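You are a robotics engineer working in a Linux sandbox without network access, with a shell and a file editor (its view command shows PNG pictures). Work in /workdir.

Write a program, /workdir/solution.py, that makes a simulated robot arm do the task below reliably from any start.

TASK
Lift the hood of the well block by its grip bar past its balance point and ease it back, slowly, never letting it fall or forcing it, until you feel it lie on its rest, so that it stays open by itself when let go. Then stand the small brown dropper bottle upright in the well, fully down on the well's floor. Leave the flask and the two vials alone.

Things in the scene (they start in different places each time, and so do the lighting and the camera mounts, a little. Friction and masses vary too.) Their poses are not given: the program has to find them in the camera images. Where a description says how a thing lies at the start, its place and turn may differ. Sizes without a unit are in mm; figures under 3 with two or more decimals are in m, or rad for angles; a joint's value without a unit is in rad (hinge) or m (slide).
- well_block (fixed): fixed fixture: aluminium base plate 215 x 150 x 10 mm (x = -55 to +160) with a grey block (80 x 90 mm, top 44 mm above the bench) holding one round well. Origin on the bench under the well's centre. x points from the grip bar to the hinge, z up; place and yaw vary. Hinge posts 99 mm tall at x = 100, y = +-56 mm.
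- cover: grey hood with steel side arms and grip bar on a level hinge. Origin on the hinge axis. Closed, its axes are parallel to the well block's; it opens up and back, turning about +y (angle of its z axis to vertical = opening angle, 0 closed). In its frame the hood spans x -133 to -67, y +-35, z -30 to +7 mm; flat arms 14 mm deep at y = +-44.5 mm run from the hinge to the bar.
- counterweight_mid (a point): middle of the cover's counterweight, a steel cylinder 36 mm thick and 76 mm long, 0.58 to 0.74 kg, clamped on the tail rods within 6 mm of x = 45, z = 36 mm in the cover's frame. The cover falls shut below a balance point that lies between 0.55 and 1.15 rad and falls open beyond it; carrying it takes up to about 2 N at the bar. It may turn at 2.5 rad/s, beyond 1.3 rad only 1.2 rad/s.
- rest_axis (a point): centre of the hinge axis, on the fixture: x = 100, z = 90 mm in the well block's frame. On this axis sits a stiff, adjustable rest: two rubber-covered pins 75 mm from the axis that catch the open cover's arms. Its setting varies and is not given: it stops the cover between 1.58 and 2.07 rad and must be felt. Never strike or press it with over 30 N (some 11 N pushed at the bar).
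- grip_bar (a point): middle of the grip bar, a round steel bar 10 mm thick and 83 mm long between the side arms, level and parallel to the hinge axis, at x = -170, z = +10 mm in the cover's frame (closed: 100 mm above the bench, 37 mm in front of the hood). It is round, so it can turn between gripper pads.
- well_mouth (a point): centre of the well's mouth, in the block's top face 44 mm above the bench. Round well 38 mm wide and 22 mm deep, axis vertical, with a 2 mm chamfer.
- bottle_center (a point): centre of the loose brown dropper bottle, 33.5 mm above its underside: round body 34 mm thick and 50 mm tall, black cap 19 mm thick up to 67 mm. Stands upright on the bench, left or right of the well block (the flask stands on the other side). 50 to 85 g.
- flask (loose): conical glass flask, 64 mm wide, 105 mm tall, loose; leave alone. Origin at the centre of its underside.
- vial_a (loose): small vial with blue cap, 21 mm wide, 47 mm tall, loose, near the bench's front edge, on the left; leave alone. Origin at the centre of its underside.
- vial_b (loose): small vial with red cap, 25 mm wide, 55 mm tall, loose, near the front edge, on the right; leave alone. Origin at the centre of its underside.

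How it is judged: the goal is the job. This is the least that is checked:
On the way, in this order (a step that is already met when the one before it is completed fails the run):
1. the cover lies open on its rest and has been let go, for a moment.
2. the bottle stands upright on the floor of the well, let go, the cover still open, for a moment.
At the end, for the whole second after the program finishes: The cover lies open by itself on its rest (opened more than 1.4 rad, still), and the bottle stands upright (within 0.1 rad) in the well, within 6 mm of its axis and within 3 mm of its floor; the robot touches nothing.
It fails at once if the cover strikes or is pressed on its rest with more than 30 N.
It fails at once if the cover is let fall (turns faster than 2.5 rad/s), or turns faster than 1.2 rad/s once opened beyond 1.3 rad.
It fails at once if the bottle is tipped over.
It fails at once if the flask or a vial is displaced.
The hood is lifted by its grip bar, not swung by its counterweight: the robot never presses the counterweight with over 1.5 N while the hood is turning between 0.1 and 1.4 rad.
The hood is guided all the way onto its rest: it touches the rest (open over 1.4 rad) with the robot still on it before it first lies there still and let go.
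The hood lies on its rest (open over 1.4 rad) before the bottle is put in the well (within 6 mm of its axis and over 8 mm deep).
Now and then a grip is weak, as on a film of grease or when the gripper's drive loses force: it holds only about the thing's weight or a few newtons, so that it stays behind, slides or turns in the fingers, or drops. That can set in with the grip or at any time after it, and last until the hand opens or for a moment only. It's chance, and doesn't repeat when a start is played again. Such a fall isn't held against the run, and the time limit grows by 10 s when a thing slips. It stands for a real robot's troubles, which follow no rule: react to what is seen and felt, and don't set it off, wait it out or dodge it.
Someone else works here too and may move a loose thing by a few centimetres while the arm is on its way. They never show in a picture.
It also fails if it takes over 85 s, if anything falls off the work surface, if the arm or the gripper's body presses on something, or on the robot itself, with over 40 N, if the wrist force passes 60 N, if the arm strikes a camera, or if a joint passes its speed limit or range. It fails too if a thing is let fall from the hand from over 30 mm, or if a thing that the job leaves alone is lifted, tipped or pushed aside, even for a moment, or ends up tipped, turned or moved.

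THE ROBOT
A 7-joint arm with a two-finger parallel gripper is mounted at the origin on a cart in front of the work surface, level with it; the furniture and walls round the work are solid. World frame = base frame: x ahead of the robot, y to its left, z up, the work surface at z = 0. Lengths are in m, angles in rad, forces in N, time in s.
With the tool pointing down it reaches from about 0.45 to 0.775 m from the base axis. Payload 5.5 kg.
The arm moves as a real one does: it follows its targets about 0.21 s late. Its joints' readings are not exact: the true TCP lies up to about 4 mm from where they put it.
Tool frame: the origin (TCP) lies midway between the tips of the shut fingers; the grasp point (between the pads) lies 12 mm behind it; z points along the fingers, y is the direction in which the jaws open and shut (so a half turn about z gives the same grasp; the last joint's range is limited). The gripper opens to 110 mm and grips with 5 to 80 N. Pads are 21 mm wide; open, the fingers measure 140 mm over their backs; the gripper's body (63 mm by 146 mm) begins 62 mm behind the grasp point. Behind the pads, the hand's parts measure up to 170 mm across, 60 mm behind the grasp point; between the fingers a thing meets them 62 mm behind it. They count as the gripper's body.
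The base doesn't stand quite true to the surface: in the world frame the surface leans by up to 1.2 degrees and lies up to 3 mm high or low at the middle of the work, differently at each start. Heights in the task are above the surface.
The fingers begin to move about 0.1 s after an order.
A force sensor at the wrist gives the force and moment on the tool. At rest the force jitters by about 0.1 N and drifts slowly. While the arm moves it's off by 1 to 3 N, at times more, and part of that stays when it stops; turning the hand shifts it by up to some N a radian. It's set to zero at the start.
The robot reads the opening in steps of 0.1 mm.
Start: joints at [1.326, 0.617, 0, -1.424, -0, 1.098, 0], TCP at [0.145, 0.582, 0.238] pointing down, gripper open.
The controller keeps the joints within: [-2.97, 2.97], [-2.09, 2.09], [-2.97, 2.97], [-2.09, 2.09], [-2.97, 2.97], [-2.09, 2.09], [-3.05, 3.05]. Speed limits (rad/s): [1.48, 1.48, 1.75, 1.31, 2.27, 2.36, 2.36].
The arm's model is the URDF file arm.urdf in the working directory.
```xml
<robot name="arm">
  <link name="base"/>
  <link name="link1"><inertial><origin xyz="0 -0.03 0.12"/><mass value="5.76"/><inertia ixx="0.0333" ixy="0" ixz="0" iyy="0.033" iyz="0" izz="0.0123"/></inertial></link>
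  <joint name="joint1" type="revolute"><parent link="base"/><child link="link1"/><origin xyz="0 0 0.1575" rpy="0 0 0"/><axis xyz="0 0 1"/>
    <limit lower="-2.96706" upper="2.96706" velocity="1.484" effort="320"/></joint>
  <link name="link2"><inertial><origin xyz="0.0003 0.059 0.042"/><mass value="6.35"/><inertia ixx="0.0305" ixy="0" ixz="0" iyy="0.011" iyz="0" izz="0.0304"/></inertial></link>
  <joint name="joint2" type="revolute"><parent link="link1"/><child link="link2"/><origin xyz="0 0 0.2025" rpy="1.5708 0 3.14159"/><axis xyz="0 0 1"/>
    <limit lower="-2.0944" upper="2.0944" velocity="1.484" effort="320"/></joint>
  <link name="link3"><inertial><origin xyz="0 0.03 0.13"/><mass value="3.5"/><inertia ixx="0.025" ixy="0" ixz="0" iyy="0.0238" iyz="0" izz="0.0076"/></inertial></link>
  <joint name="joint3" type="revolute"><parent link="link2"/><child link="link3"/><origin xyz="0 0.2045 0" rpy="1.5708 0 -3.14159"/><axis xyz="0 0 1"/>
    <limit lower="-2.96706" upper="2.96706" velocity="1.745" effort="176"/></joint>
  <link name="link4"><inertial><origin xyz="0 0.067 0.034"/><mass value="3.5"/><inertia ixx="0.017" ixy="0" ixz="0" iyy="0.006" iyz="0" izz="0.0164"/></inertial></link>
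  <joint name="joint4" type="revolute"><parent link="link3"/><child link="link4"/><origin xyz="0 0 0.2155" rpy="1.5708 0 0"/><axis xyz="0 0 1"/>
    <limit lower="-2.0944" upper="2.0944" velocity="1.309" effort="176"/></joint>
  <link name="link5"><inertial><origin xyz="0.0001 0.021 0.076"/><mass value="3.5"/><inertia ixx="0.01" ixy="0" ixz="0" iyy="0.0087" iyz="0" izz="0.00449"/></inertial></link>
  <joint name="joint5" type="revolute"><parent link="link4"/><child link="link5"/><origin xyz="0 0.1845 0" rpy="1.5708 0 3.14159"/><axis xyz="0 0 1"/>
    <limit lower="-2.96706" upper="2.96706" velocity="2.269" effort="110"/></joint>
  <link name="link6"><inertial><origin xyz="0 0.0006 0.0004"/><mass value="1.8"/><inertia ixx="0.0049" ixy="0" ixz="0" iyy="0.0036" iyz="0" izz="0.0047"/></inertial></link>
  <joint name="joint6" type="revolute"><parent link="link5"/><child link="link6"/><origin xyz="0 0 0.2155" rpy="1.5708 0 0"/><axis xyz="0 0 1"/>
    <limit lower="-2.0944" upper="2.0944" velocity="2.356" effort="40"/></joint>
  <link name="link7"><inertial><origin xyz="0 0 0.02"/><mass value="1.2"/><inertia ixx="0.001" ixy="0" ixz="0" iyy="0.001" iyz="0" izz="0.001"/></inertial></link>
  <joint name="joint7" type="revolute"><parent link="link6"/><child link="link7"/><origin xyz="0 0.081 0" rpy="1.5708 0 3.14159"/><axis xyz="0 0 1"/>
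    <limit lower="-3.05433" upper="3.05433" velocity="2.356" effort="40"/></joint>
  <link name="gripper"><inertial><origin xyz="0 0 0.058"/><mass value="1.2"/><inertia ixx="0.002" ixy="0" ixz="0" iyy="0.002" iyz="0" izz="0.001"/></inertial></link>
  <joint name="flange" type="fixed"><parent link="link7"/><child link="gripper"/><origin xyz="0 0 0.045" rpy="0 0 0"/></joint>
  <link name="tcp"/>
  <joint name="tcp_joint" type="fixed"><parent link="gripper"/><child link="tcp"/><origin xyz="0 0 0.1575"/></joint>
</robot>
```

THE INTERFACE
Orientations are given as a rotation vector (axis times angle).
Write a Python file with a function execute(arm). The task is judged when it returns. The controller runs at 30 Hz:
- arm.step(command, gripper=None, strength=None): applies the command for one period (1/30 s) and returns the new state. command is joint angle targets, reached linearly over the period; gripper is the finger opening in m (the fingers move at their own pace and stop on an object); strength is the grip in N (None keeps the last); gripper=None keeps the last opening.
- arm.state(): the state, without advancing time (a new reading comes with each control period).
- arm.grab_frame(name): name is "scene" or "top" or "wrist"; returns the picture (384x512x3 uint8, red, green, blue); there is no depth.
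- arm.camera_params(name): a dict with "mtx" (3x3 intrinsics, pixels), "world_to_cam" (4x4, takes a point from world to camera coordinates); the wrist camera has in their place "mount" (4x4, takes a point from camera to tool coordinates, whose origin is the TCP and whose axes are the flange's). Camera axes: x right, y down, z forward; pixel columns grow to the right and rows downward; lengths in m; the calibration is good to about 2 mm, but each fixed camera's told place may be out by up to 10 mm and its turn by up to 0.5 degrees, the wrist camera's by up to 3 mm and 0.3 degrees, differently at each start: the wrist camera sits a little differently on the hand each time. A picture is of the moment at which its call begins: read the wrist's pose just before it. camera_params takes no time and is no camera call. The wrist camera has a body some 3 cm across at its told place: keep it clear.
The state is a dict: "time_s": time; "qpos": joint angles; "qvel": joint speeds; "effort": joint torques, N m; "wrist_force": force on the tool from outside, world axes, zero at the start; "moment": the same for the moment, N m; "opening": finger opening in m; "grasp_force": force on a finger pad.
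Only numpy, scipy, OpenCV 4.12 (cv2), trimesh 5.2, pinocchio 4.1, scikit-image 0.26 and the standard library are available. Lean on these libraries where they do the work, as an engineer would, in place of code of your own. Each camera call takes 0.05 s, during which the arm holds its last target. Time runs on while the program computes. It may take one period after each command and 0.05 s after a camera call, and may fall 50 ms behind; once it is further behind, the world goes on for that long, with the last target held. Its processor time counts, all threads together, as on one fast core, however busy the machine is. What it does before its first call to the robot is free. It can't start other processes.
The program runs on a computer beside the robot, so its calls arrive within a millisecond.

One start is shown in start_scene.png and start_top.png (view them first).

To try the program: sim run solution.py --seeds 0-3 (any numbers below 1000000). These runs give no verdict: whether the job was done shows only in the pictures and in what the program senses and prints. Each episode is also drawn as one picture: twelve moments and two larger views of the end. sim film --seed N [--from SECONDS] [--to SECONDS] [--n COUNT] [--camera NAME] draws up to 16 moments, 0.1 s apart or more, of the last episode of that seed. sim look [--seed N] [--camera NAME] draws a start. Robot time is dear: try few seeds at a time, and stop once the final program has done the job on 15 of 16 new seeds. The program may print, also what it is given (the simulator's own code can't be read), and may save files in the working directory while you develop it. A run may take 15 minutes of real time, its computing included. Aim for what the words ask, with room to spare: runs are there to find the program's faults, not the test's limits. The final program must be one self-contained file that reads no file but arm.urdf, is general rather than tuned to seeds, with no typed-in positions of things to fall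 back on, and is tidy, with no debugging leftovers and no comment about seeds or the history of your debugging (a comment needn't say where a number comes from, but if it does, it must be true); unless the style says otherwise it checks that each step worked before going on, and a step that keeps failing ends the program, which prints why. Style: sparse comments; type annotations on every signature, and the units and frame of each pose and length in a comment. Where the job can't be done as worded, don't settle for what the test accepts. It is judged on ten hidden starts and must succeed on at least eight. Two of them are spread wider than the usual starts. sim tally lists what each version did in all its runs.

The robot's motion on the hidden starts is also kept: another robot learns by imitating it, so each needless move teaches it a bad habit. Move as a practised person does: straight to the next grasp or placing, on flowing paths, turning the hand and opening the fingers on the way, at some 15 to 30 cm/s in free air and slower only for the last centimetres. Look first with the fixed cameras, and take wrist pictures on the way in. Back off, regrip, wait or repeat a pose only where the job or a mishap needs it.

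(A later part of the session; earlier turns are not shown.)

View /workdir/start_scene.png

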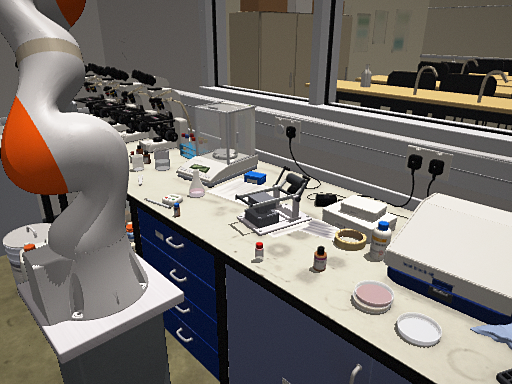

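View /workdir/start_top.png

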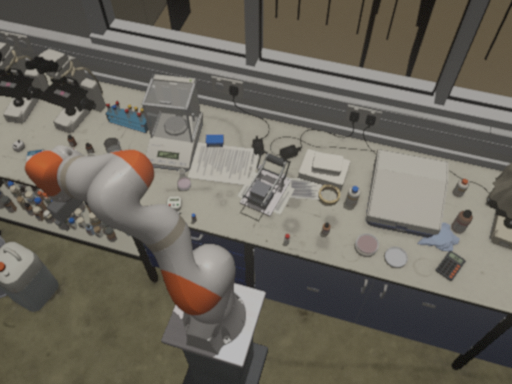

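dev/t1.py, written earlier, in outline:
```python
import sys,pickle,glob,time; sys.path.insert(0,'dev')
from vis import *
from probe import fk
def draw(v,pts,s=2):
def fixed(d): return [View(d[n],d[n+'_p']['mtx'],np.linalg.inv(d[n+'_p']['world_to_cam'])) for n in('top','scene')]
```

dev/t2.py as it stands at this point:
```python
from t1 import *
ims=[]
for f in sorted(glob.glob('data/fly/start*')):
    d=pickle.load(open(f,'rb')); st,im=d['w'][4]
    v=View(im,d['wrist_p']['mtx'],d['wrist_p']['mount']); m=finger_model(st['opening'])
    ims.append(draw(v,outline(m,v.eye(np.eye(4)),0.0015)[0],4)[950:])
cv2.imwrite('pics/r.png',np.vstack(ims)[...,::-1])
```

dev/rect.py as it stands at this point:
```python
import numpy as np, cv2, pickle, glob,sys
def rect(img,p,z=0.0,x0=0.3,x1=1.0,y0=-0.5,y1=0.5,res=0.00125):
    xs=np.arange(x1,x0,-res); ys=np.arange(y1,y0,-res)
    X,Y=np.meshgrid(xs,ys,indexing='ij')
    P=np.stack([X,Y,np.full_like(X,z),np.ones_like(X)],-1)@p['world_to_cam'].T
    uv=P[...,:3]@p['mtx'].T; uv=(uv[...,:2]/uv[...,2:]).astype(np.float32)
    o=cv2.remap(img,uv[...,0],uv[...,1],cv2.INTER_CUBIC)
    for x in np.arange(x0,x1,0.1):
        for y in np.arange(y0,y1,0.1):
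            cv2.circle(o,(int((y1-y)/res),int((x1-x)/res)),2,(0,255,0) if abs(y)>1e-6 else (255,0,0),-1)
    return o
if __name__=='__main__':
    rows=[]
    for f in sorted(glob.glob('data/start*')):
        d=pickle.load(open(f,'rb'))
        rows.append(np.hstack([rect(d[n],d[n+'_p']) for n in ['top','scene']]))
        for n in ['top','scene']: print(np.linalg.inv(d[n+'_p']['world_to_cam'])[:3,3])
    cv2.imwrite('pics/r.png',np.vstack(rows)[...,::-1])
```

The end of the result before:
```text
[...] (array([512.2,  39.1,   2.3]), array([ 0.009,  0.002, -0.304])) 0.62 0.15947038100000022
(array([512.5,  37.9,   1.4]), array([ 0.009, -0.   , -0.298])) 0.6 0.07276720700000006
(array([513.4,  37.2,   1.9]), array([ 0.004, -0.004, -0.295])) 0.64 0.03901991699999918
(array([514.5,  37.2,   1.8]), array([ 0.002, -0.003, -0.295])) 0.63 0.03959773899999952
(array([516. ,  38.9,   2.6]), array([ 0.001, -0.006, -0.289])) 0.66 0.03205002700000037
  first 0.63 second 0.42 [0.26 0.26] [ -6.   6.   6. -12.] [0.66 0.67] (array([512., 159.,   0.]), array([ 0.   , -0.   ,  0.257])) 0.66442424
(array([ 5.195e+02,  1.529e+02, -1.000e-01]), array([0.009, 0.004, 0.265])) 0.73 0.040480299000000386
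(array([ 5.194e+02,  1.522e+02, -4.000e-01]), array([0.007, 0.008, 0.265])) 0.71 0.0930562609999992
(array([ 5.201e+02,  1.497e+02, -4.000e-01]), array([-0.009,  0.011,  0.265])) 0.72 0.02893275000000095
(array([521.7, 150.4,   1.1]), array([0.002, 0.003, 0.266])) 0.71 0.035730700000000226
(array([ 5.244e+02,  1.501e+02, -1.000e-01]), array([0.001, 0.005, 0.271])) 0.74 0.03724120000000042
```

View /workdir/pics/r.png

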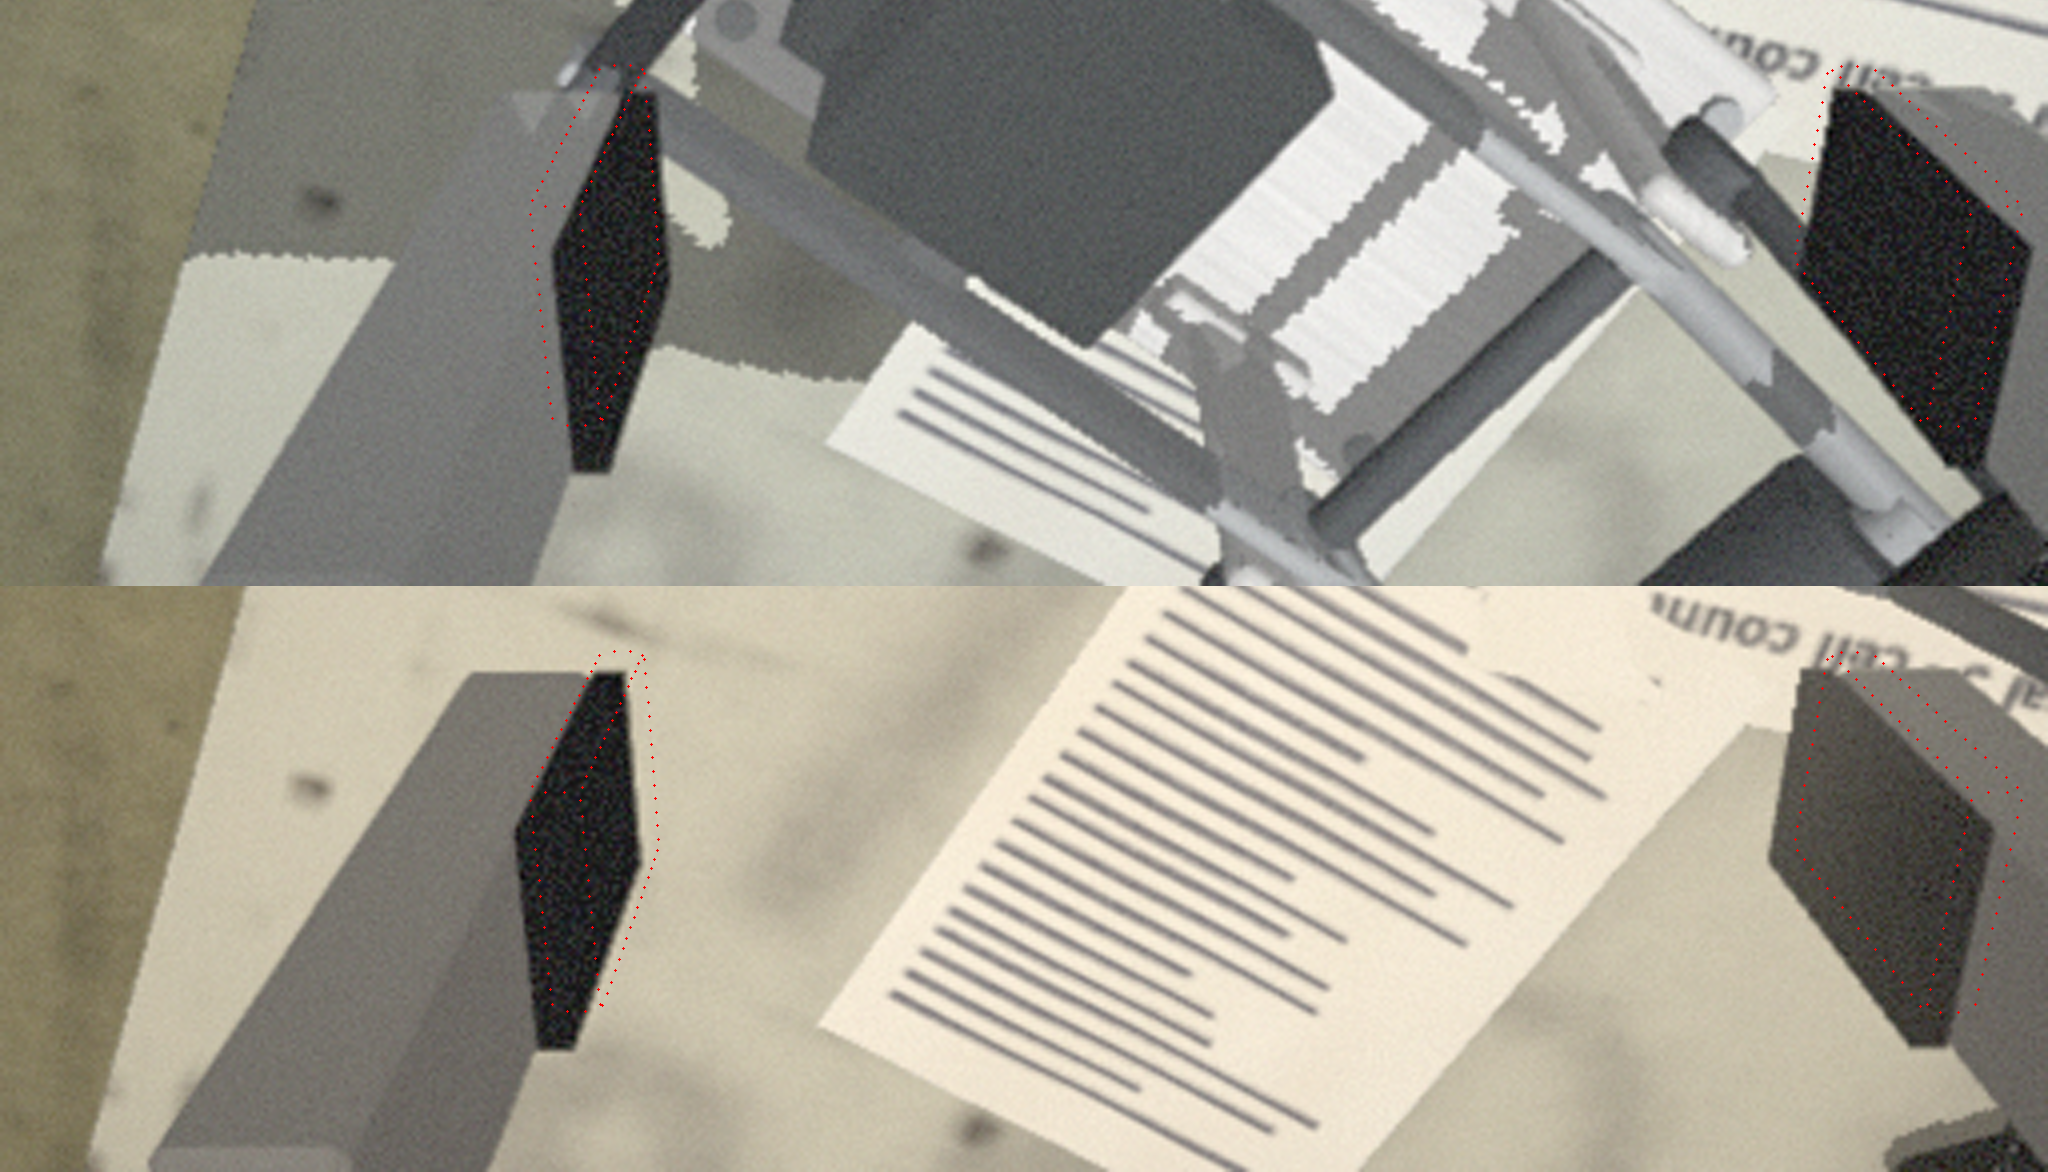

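```bash
cd /workdir; cat > dev/t2.py <<'E'
from t1 import *
from scipy.optimize import minimize
V=[]
for f in sorted(glob.glob('data/fly/start*')):
    d=pickle.load(open(f,'rb'))
    V+=[View(d['w'][i][1],d['wrist_p']['mtx'],d['wrist_p']['mount']) for i in (1,4,5)]
for f in sorted(glob.glob('data/start*')):
    d=pickle.load(open(f,'rb')); V.append(View(d['wrist'],d['wrist_p']['mtx'],d['wrist_p']['mount']))
r=np.arange(-.004,.0041,.0008)
S=np.array([(x,y,z,0,0,0) for x in r for y in r for z in r])
def run(p,V,pr=False):
    m=finger_model(.1105,*p); o=[]
    for v in V:
        G,q=fit_edges(v,lambda F:outline(m,v.eye(F),0.001),np.eye(4),np.array([.003]*3+[.003]*3),S)
        pix,n,J=edge_terms(v,G,*outline(m,v.eye(G),0.001)); sl,lv=edge_profiles(v,pix,n,1)
        o.append(np.r_[G[:3,3]*1000,pin.log3(G[:3,:3])*1000,q,np.minimum(sl[:,1],40).mean()])
    o=np.array(o)
    if pr: print(o.round(2)); print(o[6:].mean(0).round(2),o[6:].std(0).round(2))
    return o[:,-1].mean()
np.set_printoptions(suppress=True,linewidth=150)
best=[]
for t in (3,3.5,4):
  for h in (22,24,25,26,27,28,30):
    for w in (10,10.5,11): best.append((round(run((t,h,0,w),V[:6:2]),2),t,h,w))
best.sort(reverse=True); print(best[:8]); _,t,h,w=best[0]; run((t,h,0,w),V,True)
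E
OMP_NUM_THREADS=1 python dev/t2.py
```

```text
[(np.float64(26.71), 3, 26, 10.5), (np.float64(26.44), 3, 27, 10.5), (np.float64(26.29), 3.5, 26, 10.5), (np.float64(25.67), 3.5, 26, 10), (np.float64(25.61), 3.5, 25, 10.5), (np.float64(25.26), 3, 27, 10), (np.float64(25.04), 3.5, 25, 10), (np.float64(24.98), 3, 26, 10)]
[[ 2.59 -1.   -0.05 -2.16  0.08 -1.25  0.74 26.54]
 [ 2.63 -1.   -0.08 -2.11  0.16 -1.37  0.7  26.95]
 [ 2.57 -1.02 -0.04 -1.78  0.19 -1.46  0.7  27.22]
 [ 2.15  1.94  0.25 -1.62  0.01 -0.74  0.7  26.27]
 [ 2.15  1.94  0.25 -1.65 -0.09 -0.91  0.71 26.36]
 [ 2.14  1.95  0.21 -1.5  -0.04 -0.9   0.71 25.29]
 [ 3.34 -0.47  0.91  0.54 -0.08  1.96  0.92 26.1 ]
 [ 0.81 -0.15 -0.43 -1.4  -0.04 -0.77  0.72 25.08]
 [-0.9  -0.79  2.09  0.03 -0.22  1.34  0.82 25.73]
 [ 0.53 -0.13  3.08 -1.46  0.1  -1.2   0.77 24.52]
 [ 1.01 -1.01 -1.42 -1.76  0.22 -1.1   0.81 24.69]
 [ 1.82  0.98 -0.05  0.35 -0.35  1.71  0.78 25.19]
 [ 1.05  0.75 -0.03 -1.14  0.17 -1.5   0.73 24.86]
 [ 2.88  1.84  2.27 -1.71  0.07 -1.04  0.78 25.66]
 [ 1.   -1.29 -0.09 -0.22 -0.07  0.17  0.77 24.44]
 [ 0.03  0.17 -1.04 -1.19  0.2   0.08  0.8  25.29]
 [ 3.51 -0.96  1.41  0.03 -0.22  0.8   0.9  26.04]
 [ 1.03 -1.59 -0.64  0.08 -0.07  0.67  0.66 24.23]
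 [ 2.33 -0.76  0.22 -1.1   0.09 -0.11  0.72 24.13]
 [ 0.52  2.65 -1.13 -0.64  0.14  0.34  0.74 24.  ]
 [ 2.55  0.43 -1.02 -0.31 -0.07  0.45  0.67 23.7 ]
 [-0.73  0.45 -1.17  0.17  0.39  1.49  0.81 25.29]]
[ 1.3   0.01  0.18 -0.61  0.02  0.21  0.78 24.93] [1.29 1.12 1.34 0.76 0.19 1.06 0.07 0.71]
```

```bash
cd /workdir; sed -i 's/t=4,h=24/t=3,h=26/' dev/vis.py; cat > dev/t3.py <<'E'
from t1 import *
np.set_printoptions(suppress=True,linewidth=150)
r=np.arange(-.004,.0041,.0008)
S=np.array([(x,y,z,0,0,0) for x in r for y in r for z in r])
S2=np.array([(x,y,0,0,0,a) for x in np.arange(-.02,.021,.0025) for y in np.arange(-.02,.021,.0025) for a in np.arange(-.09,.1,.03)])
for f in sorted(glob.glob('data/fly/start*')):
    d=pickle.load(open(f,'rb')); v=View(d['wrist'],d['wrist_p']['mtx'],d['wrist_p']['mount']); m=finger_model(.1105)
    G,q=fit_edges(v,lambda F:outline(m,v.eye(F),0.001),np.eye(4),np.array([.003]*3+[.003]*3),S); print(show(G))
    mount=np.linalg.inv(G)@v.camera
    F,s=find_fixture(fixed(d)); print()
    for st,im in d['w'][1:]:
        v=View(im,d['wrist_p']['mtx'],fk(st['qpos'])@mount); m=fixture_model(0)
        G,q=fit_edges(v,lambda F:outline(m,v.eye(F),0.005,),F,np.array([.01,.01,.005,.012,.012,.05]),S2); print(show(G),round(q,2), (apply(G,[-.07,0,.1])*1000).round(1))
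E
OMP_NUM_THREADS=1 python dev/t3.py
```

```text
(array([ 2.6, -1. , -0. ]), array([-0.002,  0.   , -0.001]))
  first 0.68 second 0.38 [-0.34 -0.31] [ 3. -9. 12.  9.] [0.75 0.65] 
(array([512.1,  41.7,   2.4]), array([ 0.008,  0.   , -0.307])) 0.61 [445.1  62.  102.4]
(array([512.4,  40.5,   1.5]), array([ 0.009, -0.002, -0.299])) 0.61 [445.   60.4 101.3]
(array([512.9,  39.8,   1.9]), array([ 0.005, -0.006, -0.297])) 0.64 [445.2  59.9 101.4]
(array([513. ,  39.4,   1.7]), array([ 0.004, -0.005, -0.296])) 0.63 [445.5  59.6 101.3]
(array([513.3,  39.3,   2.5]), array([ 0.003, -0.006, -0.291])) 0.66 [445.6  59.2 102.1]
(array([2.2, 2. , 0.2]), array([-0.001,  0.   , -0.001]))
  first 0.63 second 0.42 [0.26 0.26] [ -6.   6.   6. -12.] [0.66 0.67] 
(array([522.2, 154.6,   0.2]), array([0.008, 0.003, 0.264])) 0.73 [455.2 135.7 100.5]
(array([522.1, 154. ,  -0.1]), array([0.007, 0.007, 0.264])) 0.7 [455.3 135.2 100.3]
(array([522.4, 152. ,  -0.1]), array([-0.008,  0.01 ,  0.264])) 0.73 [455.6 134.8 100.6]
(array([523. , 153.3,   1.4]), array([0.002, 0.001, 0.265])) 0.72 [455.6 134.8 101.5]
(array([523.1, 152.9,   0.2]), array([0.002, 0.005, 0.27 ])) 0.74 [456.1 134.2 100.6]
```

```bash
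cd /workdir; cat >> dev/vis.py <<'E'


def bottle_likeness(view, places):
    """How much a bottle standing at each place (m, world) looks like the picture; about 1 at best."""
    red, green, blue = cv2.split(cv2.blur(view.image, (2, 2)).astype(np.float32)) if 0 else cv2.split(view.image.astype(np.float32))
    white = np.percentile(view.grey[::8, ::8], 85)
    brown = np.clip(((red - green) / (red + 10) - 0.12) / 0.12, 0, 1) * np.clip((green - 0.8 * blue) / 5, 0, 1) * np.clip((1.0 - red / white) / 0.2, 0, 1)
    black = np.clip((0.55 - np.maximum(red, blue) / white) / 0.2, 0, 1) * (1 - brown)
    side = unit(np.cross(places - view.camera[:3, 3], Z))[:, None]
    front = np.cross(side, Z)

    def mean(image, spots):
        spots = np.array(spots) / 1000
        pixels = view.project(places[:, None] + spots[:, :1] * side + spots[:, 1:2] * front + spots[:, 2:] * Z)
        return (sample(image, pixels) * view.inside(pixels, 0)).mean(1)

    body = mean(brown, [(a, b, h) for a, b in ((-13, 0), (-8, 10), (0, 13), (8, 10), (13, 0)) for h in (10, 28, 44)])
    cap = mean(black, [(a, b, 63) for a, b in ((-5, 0), (0, -5), (0, 5), (5, 0))])
    around = mean(brown, [(a, 0, h) for a in (-25, 25) for h in (10, 28, 44)])
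    return np.sqrt(np.maximum(body - around, 0) * (0.1 + 0.9 * cap))
E
cat > dev/t4.py <<'E'
from t1 import *
np.set_printoptions(suppress=True,linewidth=150)
xs,ys=np.arange(.34,.78,.005),np.arange(-.58,.58,.005); P=grid(xs,ys); ims=[]
for f in sorted(glob.glob('data/start*'))+sorted(glob.glob('data/fly/start*')):
    d=pickle.load(open(f,'rb')); t=time.process_time(); S=np.array([bottle_likeness(v,P) for v in fixed(d)]); t=time.process_time()-t
    o=[]
    for s in S:
        j=s.argmax(); far=np.linalg.norm(P-P[j],axis=1)>.06; o+=[(P[j,:2]*1000).round(),s[j].round(2),s[far].max().round(2)]
    print(*o,round(t,3))
    S=S.reshape(2,len(xs),-1)[:,::-1,::-1]; ims.append(cv2.resize(np.dstack([S[0],S[1],0*S[0]+.15]),None,fx=2,fy=2))
cv2.imwrite('pics/r.png',255*np.vstack([np.hstack(ims[i:i+3]) for i in range(0,18,3)])[...,::-1])
E
OMP_NUM_THREADS=1 python dev/t4.py
```

View /workdir/pics/r.png

```text
[425. 235.] 0.55 0.27 [410. 250.] 0.69 0.45 0.364
[610. 270.] 0.46 0.27 [610. 280.] 0.85 0.47 0.191
[605. 270.] 0.52 0.28 [600. 285.] 0.78 0.55 0.193
[505. 245.] 0.67 0.28 [505. 255.] 0.99 0.44 0.195
[ 480. -330.] 0.39 0.27 [ 490. -310.] 0.82 0.42 0.19
[ 485. -285.] 0.76 0.28 [ 490. -280.] 0.98 0.41 0.197
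[560. 325.] 0.48 0.28 [555. 325.] 0.67 0.52 0.203
[465. 450.] 0.29 0.2 [485. 475.] 0.91 0.31 0.192
[ 565. -240.] 0.48 0.27 [ 565. -225.] 0.68 0.42 0.2
[490. 405.] 0.55 0.28 [470. 375.] 0.89 0.5 0.195
[ 560. -385.] 0.72 0.28 [ 565. -390.] 1.0 0.28 0.192
[680. 255.] 0.29 0.26 [ 705. -375.] 0.46 0.33 0.221
[ 590. -185.] 0.82 0.26 [ 600. -185.] 0.96 0.28 0.186
[ 455. -260.] 0.38 0.26 [ 460. -280.] 1.0 0.51 0.203
[520. 335.] 0.54 0.28 [535. 360.] 0.87 0.51 0.189
[ 565. -360.] 0.58 0.27 [ 580. -360.] 0.96 0.34 0.198
[575. 485.] 0.27 0.22 [525. 465.] 0.72 0.34 0.193
[520. 295.] 0.71 0.25 [535. 285.] 0.75 0.66 0.18
[ WARN:0@4.402] global loadsave.cpp:1063 imwrite_ Unsupported depth image for selected encoder is fallbacked to CV_8U.
```

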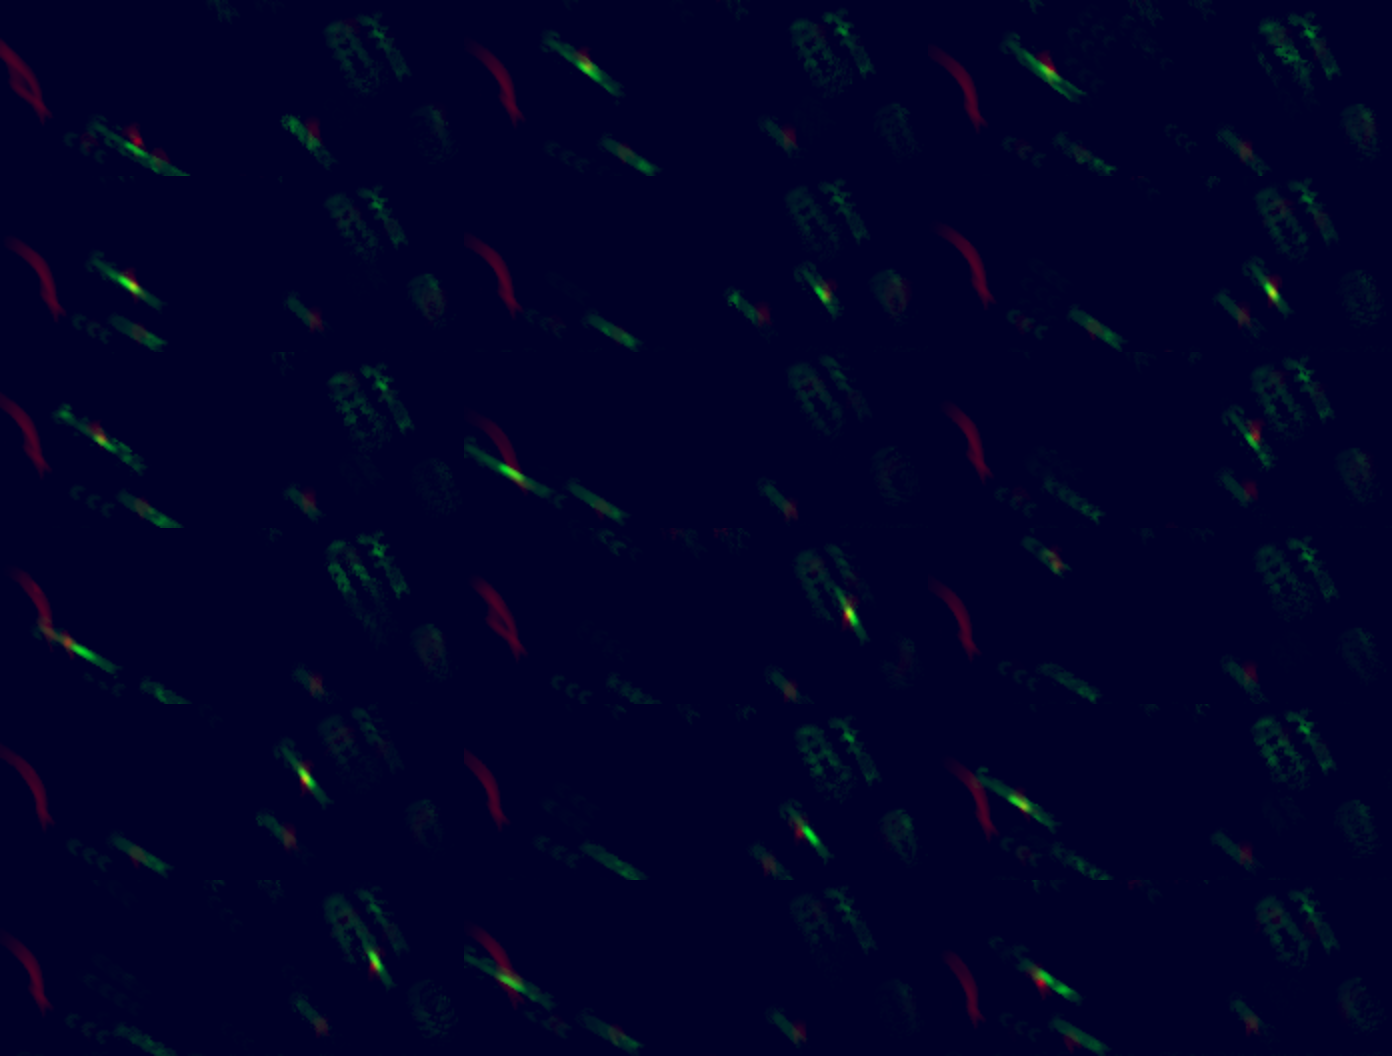

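```bash
cd /workdir; cat > dev/t5.py <<'E'
from t1 import *
B=np.array([[425,235],[610,270],[605,270],[505,245],[480,-330],[485,-285],[560,325],[485,465],[565,-240],[480,390],[560,-385],[680,255],[590,-185],[455,-260],[520,335],[565,-360],[515,450],[520,295]])/1000
if __name__=='__main__':
  ims=[]
  for b,f in zip(B,sorted(glob.glob('data/start*'))+sorted(glob.glob('data/fly/start*'))):
    d=pickle.load(open(f,'rb'))
    ims.append(np.hstack([cv2.resize(cv2.getRectSubPix(v.image,(36,36),np.rint(v.project(np.r_[b,.03]))+.5),None,fx=7,fy=7,interpolation=cv2.INTER_NEAREST) for v in fixed(d)]))
  cv2.imwrite('pics/r.png',np.vstack([np.hstack(ims[i:i+3]) for i in range(0,18,3)])[...,::-1])
E
python dev/t5.py
```

View /workdir/pics/r.png

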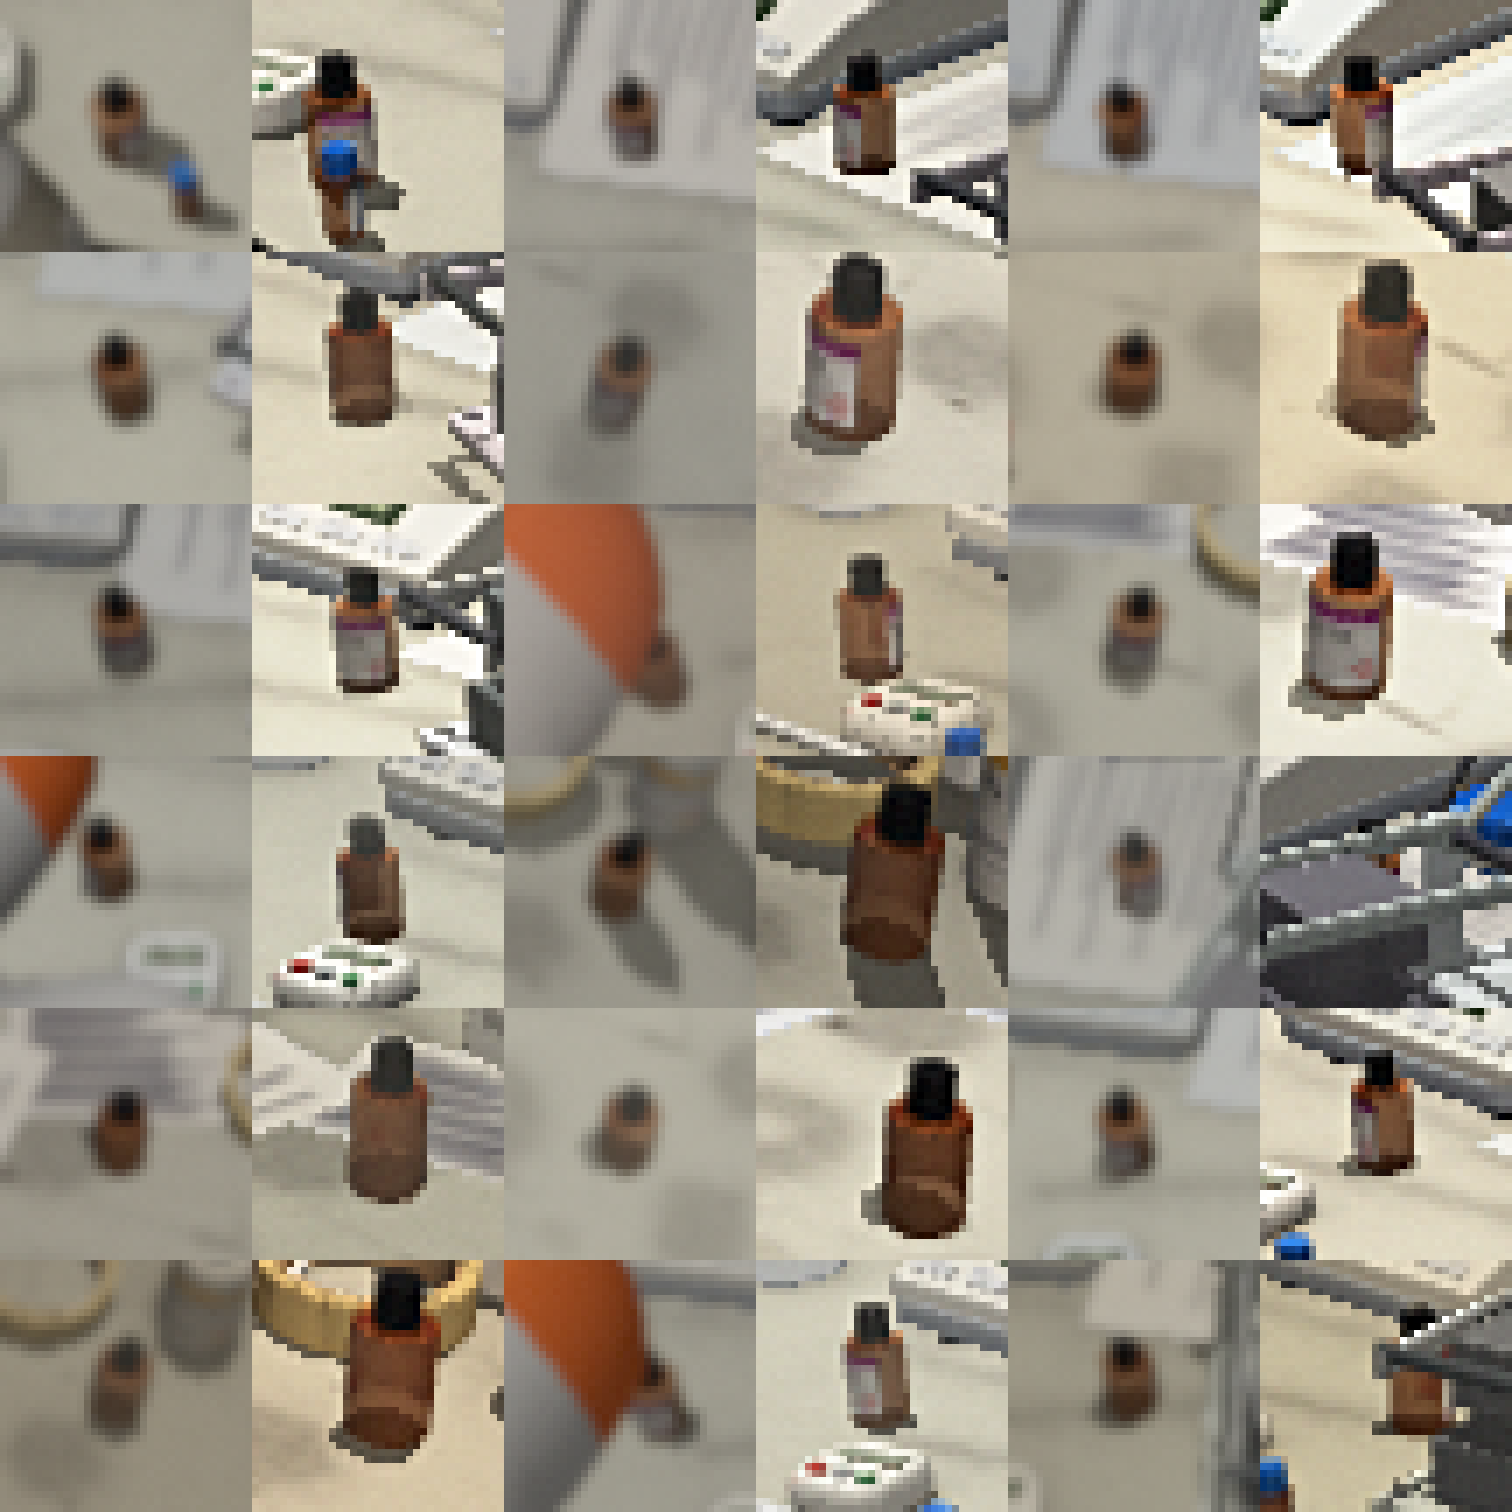

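```bash
cd /workdir; python - <<'E'
s=open('dev/vis.py').read()
s=s[:s.index('def bottle_likeness')]+'''def ramp(value, low, high):
    return np.clip((value - low) / (high - low), 0, 1)


def colour_classes(image):
    """Per pixel, how brown, how dark and how cap-blue or cap-red it is (0 to 1), as three channels."""
    some = image[::8, ::8].reshape(-1, 3).astype(np.float32)
    level = some.sum(1)
    white = some[(level >= np.percentile(level, 65)) & (level <= np.percentile(level, 90))].mean(0)
    red, green, blue = (c.astype(np.float32) / w + 0.03 for c, w in zip(cv2.split(image), white))
    vivid = np.maximum(ramp(blue / red, 1.3, 1.8) * ramp(blue, 0.25, 0.45), ramp(red / green, 2.4, 3.2) * ramp(red, 0.4, 0.6))
    brown = ramp(red / green, 1.08, 1.35) * ramp(green / blue, 0.95, 1.08) * (1 - vivid)
    return cv2.merge([brown, ramp(np.maximum(red, blue), 0.85, 0.45), vivid])


def bottle_likeness(view, places):
    """How much a bottle standing at each place (m, world) looks like the picture; about 1 at best."""
    classes = colour_classes(view.image)
    to_pixels = (view.matrix @ np.linalg.inv(view.camera)[:3]).astype(np.float32)
    side = unit(np.cross(places - view.camera[:3, 3], Z))
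    axes = np.stack([side, np.cross(side, Z), np.broadcast_to(Z, side.shape), places], 1).astype(np.float32) @ to_pixels[:, :3].T
    axes[:, 3] += to_pixels[:, 3]

    def mean(spots):
        spots = np.c_[np.array(spots) / 1000, np.ones(len(spots))].astype(np.float32)
        u, v, w = (spots @ axes[..., i].T for i in range(3))
        return cv2.remap(classes, u / w, v / w, cv2.INTER_LINEAR).mean(0).T

    shoulder = mean([(a, b, 46) for a, b in ((-13, 0), (-10, 10), (0, 14), (10, 10), (13, 0))])
    body = mean([(a, b, h) for a, b in ((-12, 5), (0, 13), (12, 5)) for h in (8, 28)])
    cap = mean([(a, b, 62) for a, b in ((-4, 0), (0, -4), (0, 4), (4, 0))])
    around = mean([(a, 0, h) for a in (-26, 26) for h in (15, 40)] + [(0, -26, 67)])
    brown = 0.65 * shoulder[0] + 0.35 * body[0] - around[0]
    dark = cap[1] * (1 - 0.6 * cap[0]) * (1 - 0.4 * around[1])
    return np.sqrt(np.maximum(brown, 0) * dark) * ramp(cap[2] + shoulder[2], 0.4, 0)
'''
open('dev/vis.py','w').write(s)
E
sed -i 's/,\.005)/,.006)/g' dev/t4.py; OMP_NUM_THREADS=1 python dev/t4.py
```

```text
[424. 236.] 0.68 0.34 [412. 254.] 0.83 0.44 0.043
[610. 266.] 0.61 0.15 [604. 272.] 0.88 0.41 0.04
[604. 272.] 0.67 0.16 [604. 290.] 0.82 0.5 0.044
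[502. 242.] 0.75 0.19 [508. 260.] 0.96 0.38 0.043
[ 478. -328.] 0.59 0.14 [ 490. -310.] 0.87 0.4 0.048
[ 484. -286.] 0.82 0.19 [ 496. -274.] 0.97 0.43 0.044
[562. 326.] 0.62 0.2 [556. 326.] 0.8 0.38 0.039
[448. 428.] 0.26 0.13 [484. 470.] 0.89 0.45 0.041
[ 568. -244.] 0.6 0.19 [ 556. -232.] 0.84 0.36 0.042
[490. 404.] 0.64 0.29 [478. 386.] 0.9 0.46 0.04
[ 562. -382.] 0.8 0.27 [ 556. -394.] 0.92 0.37 0.038
[688. 254.] 0.48 0.08 [670. 260.] 0.41 0.31 0.038
[ 592. -184.] 0.81 0.21 [ 598. -184.] 0.95 0.46 0.038
[ 454. -262.] 0.61 0.09 [ 448. -292.] 0.97 0.37 0.04
[520. 338.] 0.71 0.18 [532. 356.] 0.89 0.41 0.043
[ 568. -358.] 0.64 0.13 [ 580. -358.] 0.91 0.35 0.042
[514. 422.] 0.28 0.18 [532. 476.] 0.83 0.4 0.043
[520. 296.] 0.75 0.22 [502. 254.] 0.64 0.45 0.045
[ WARN:0@1.264] global loadsave.cpp:1063 imwrite_ Unsupported depth image for selected encoder is fallbacked to CV_8U.
```

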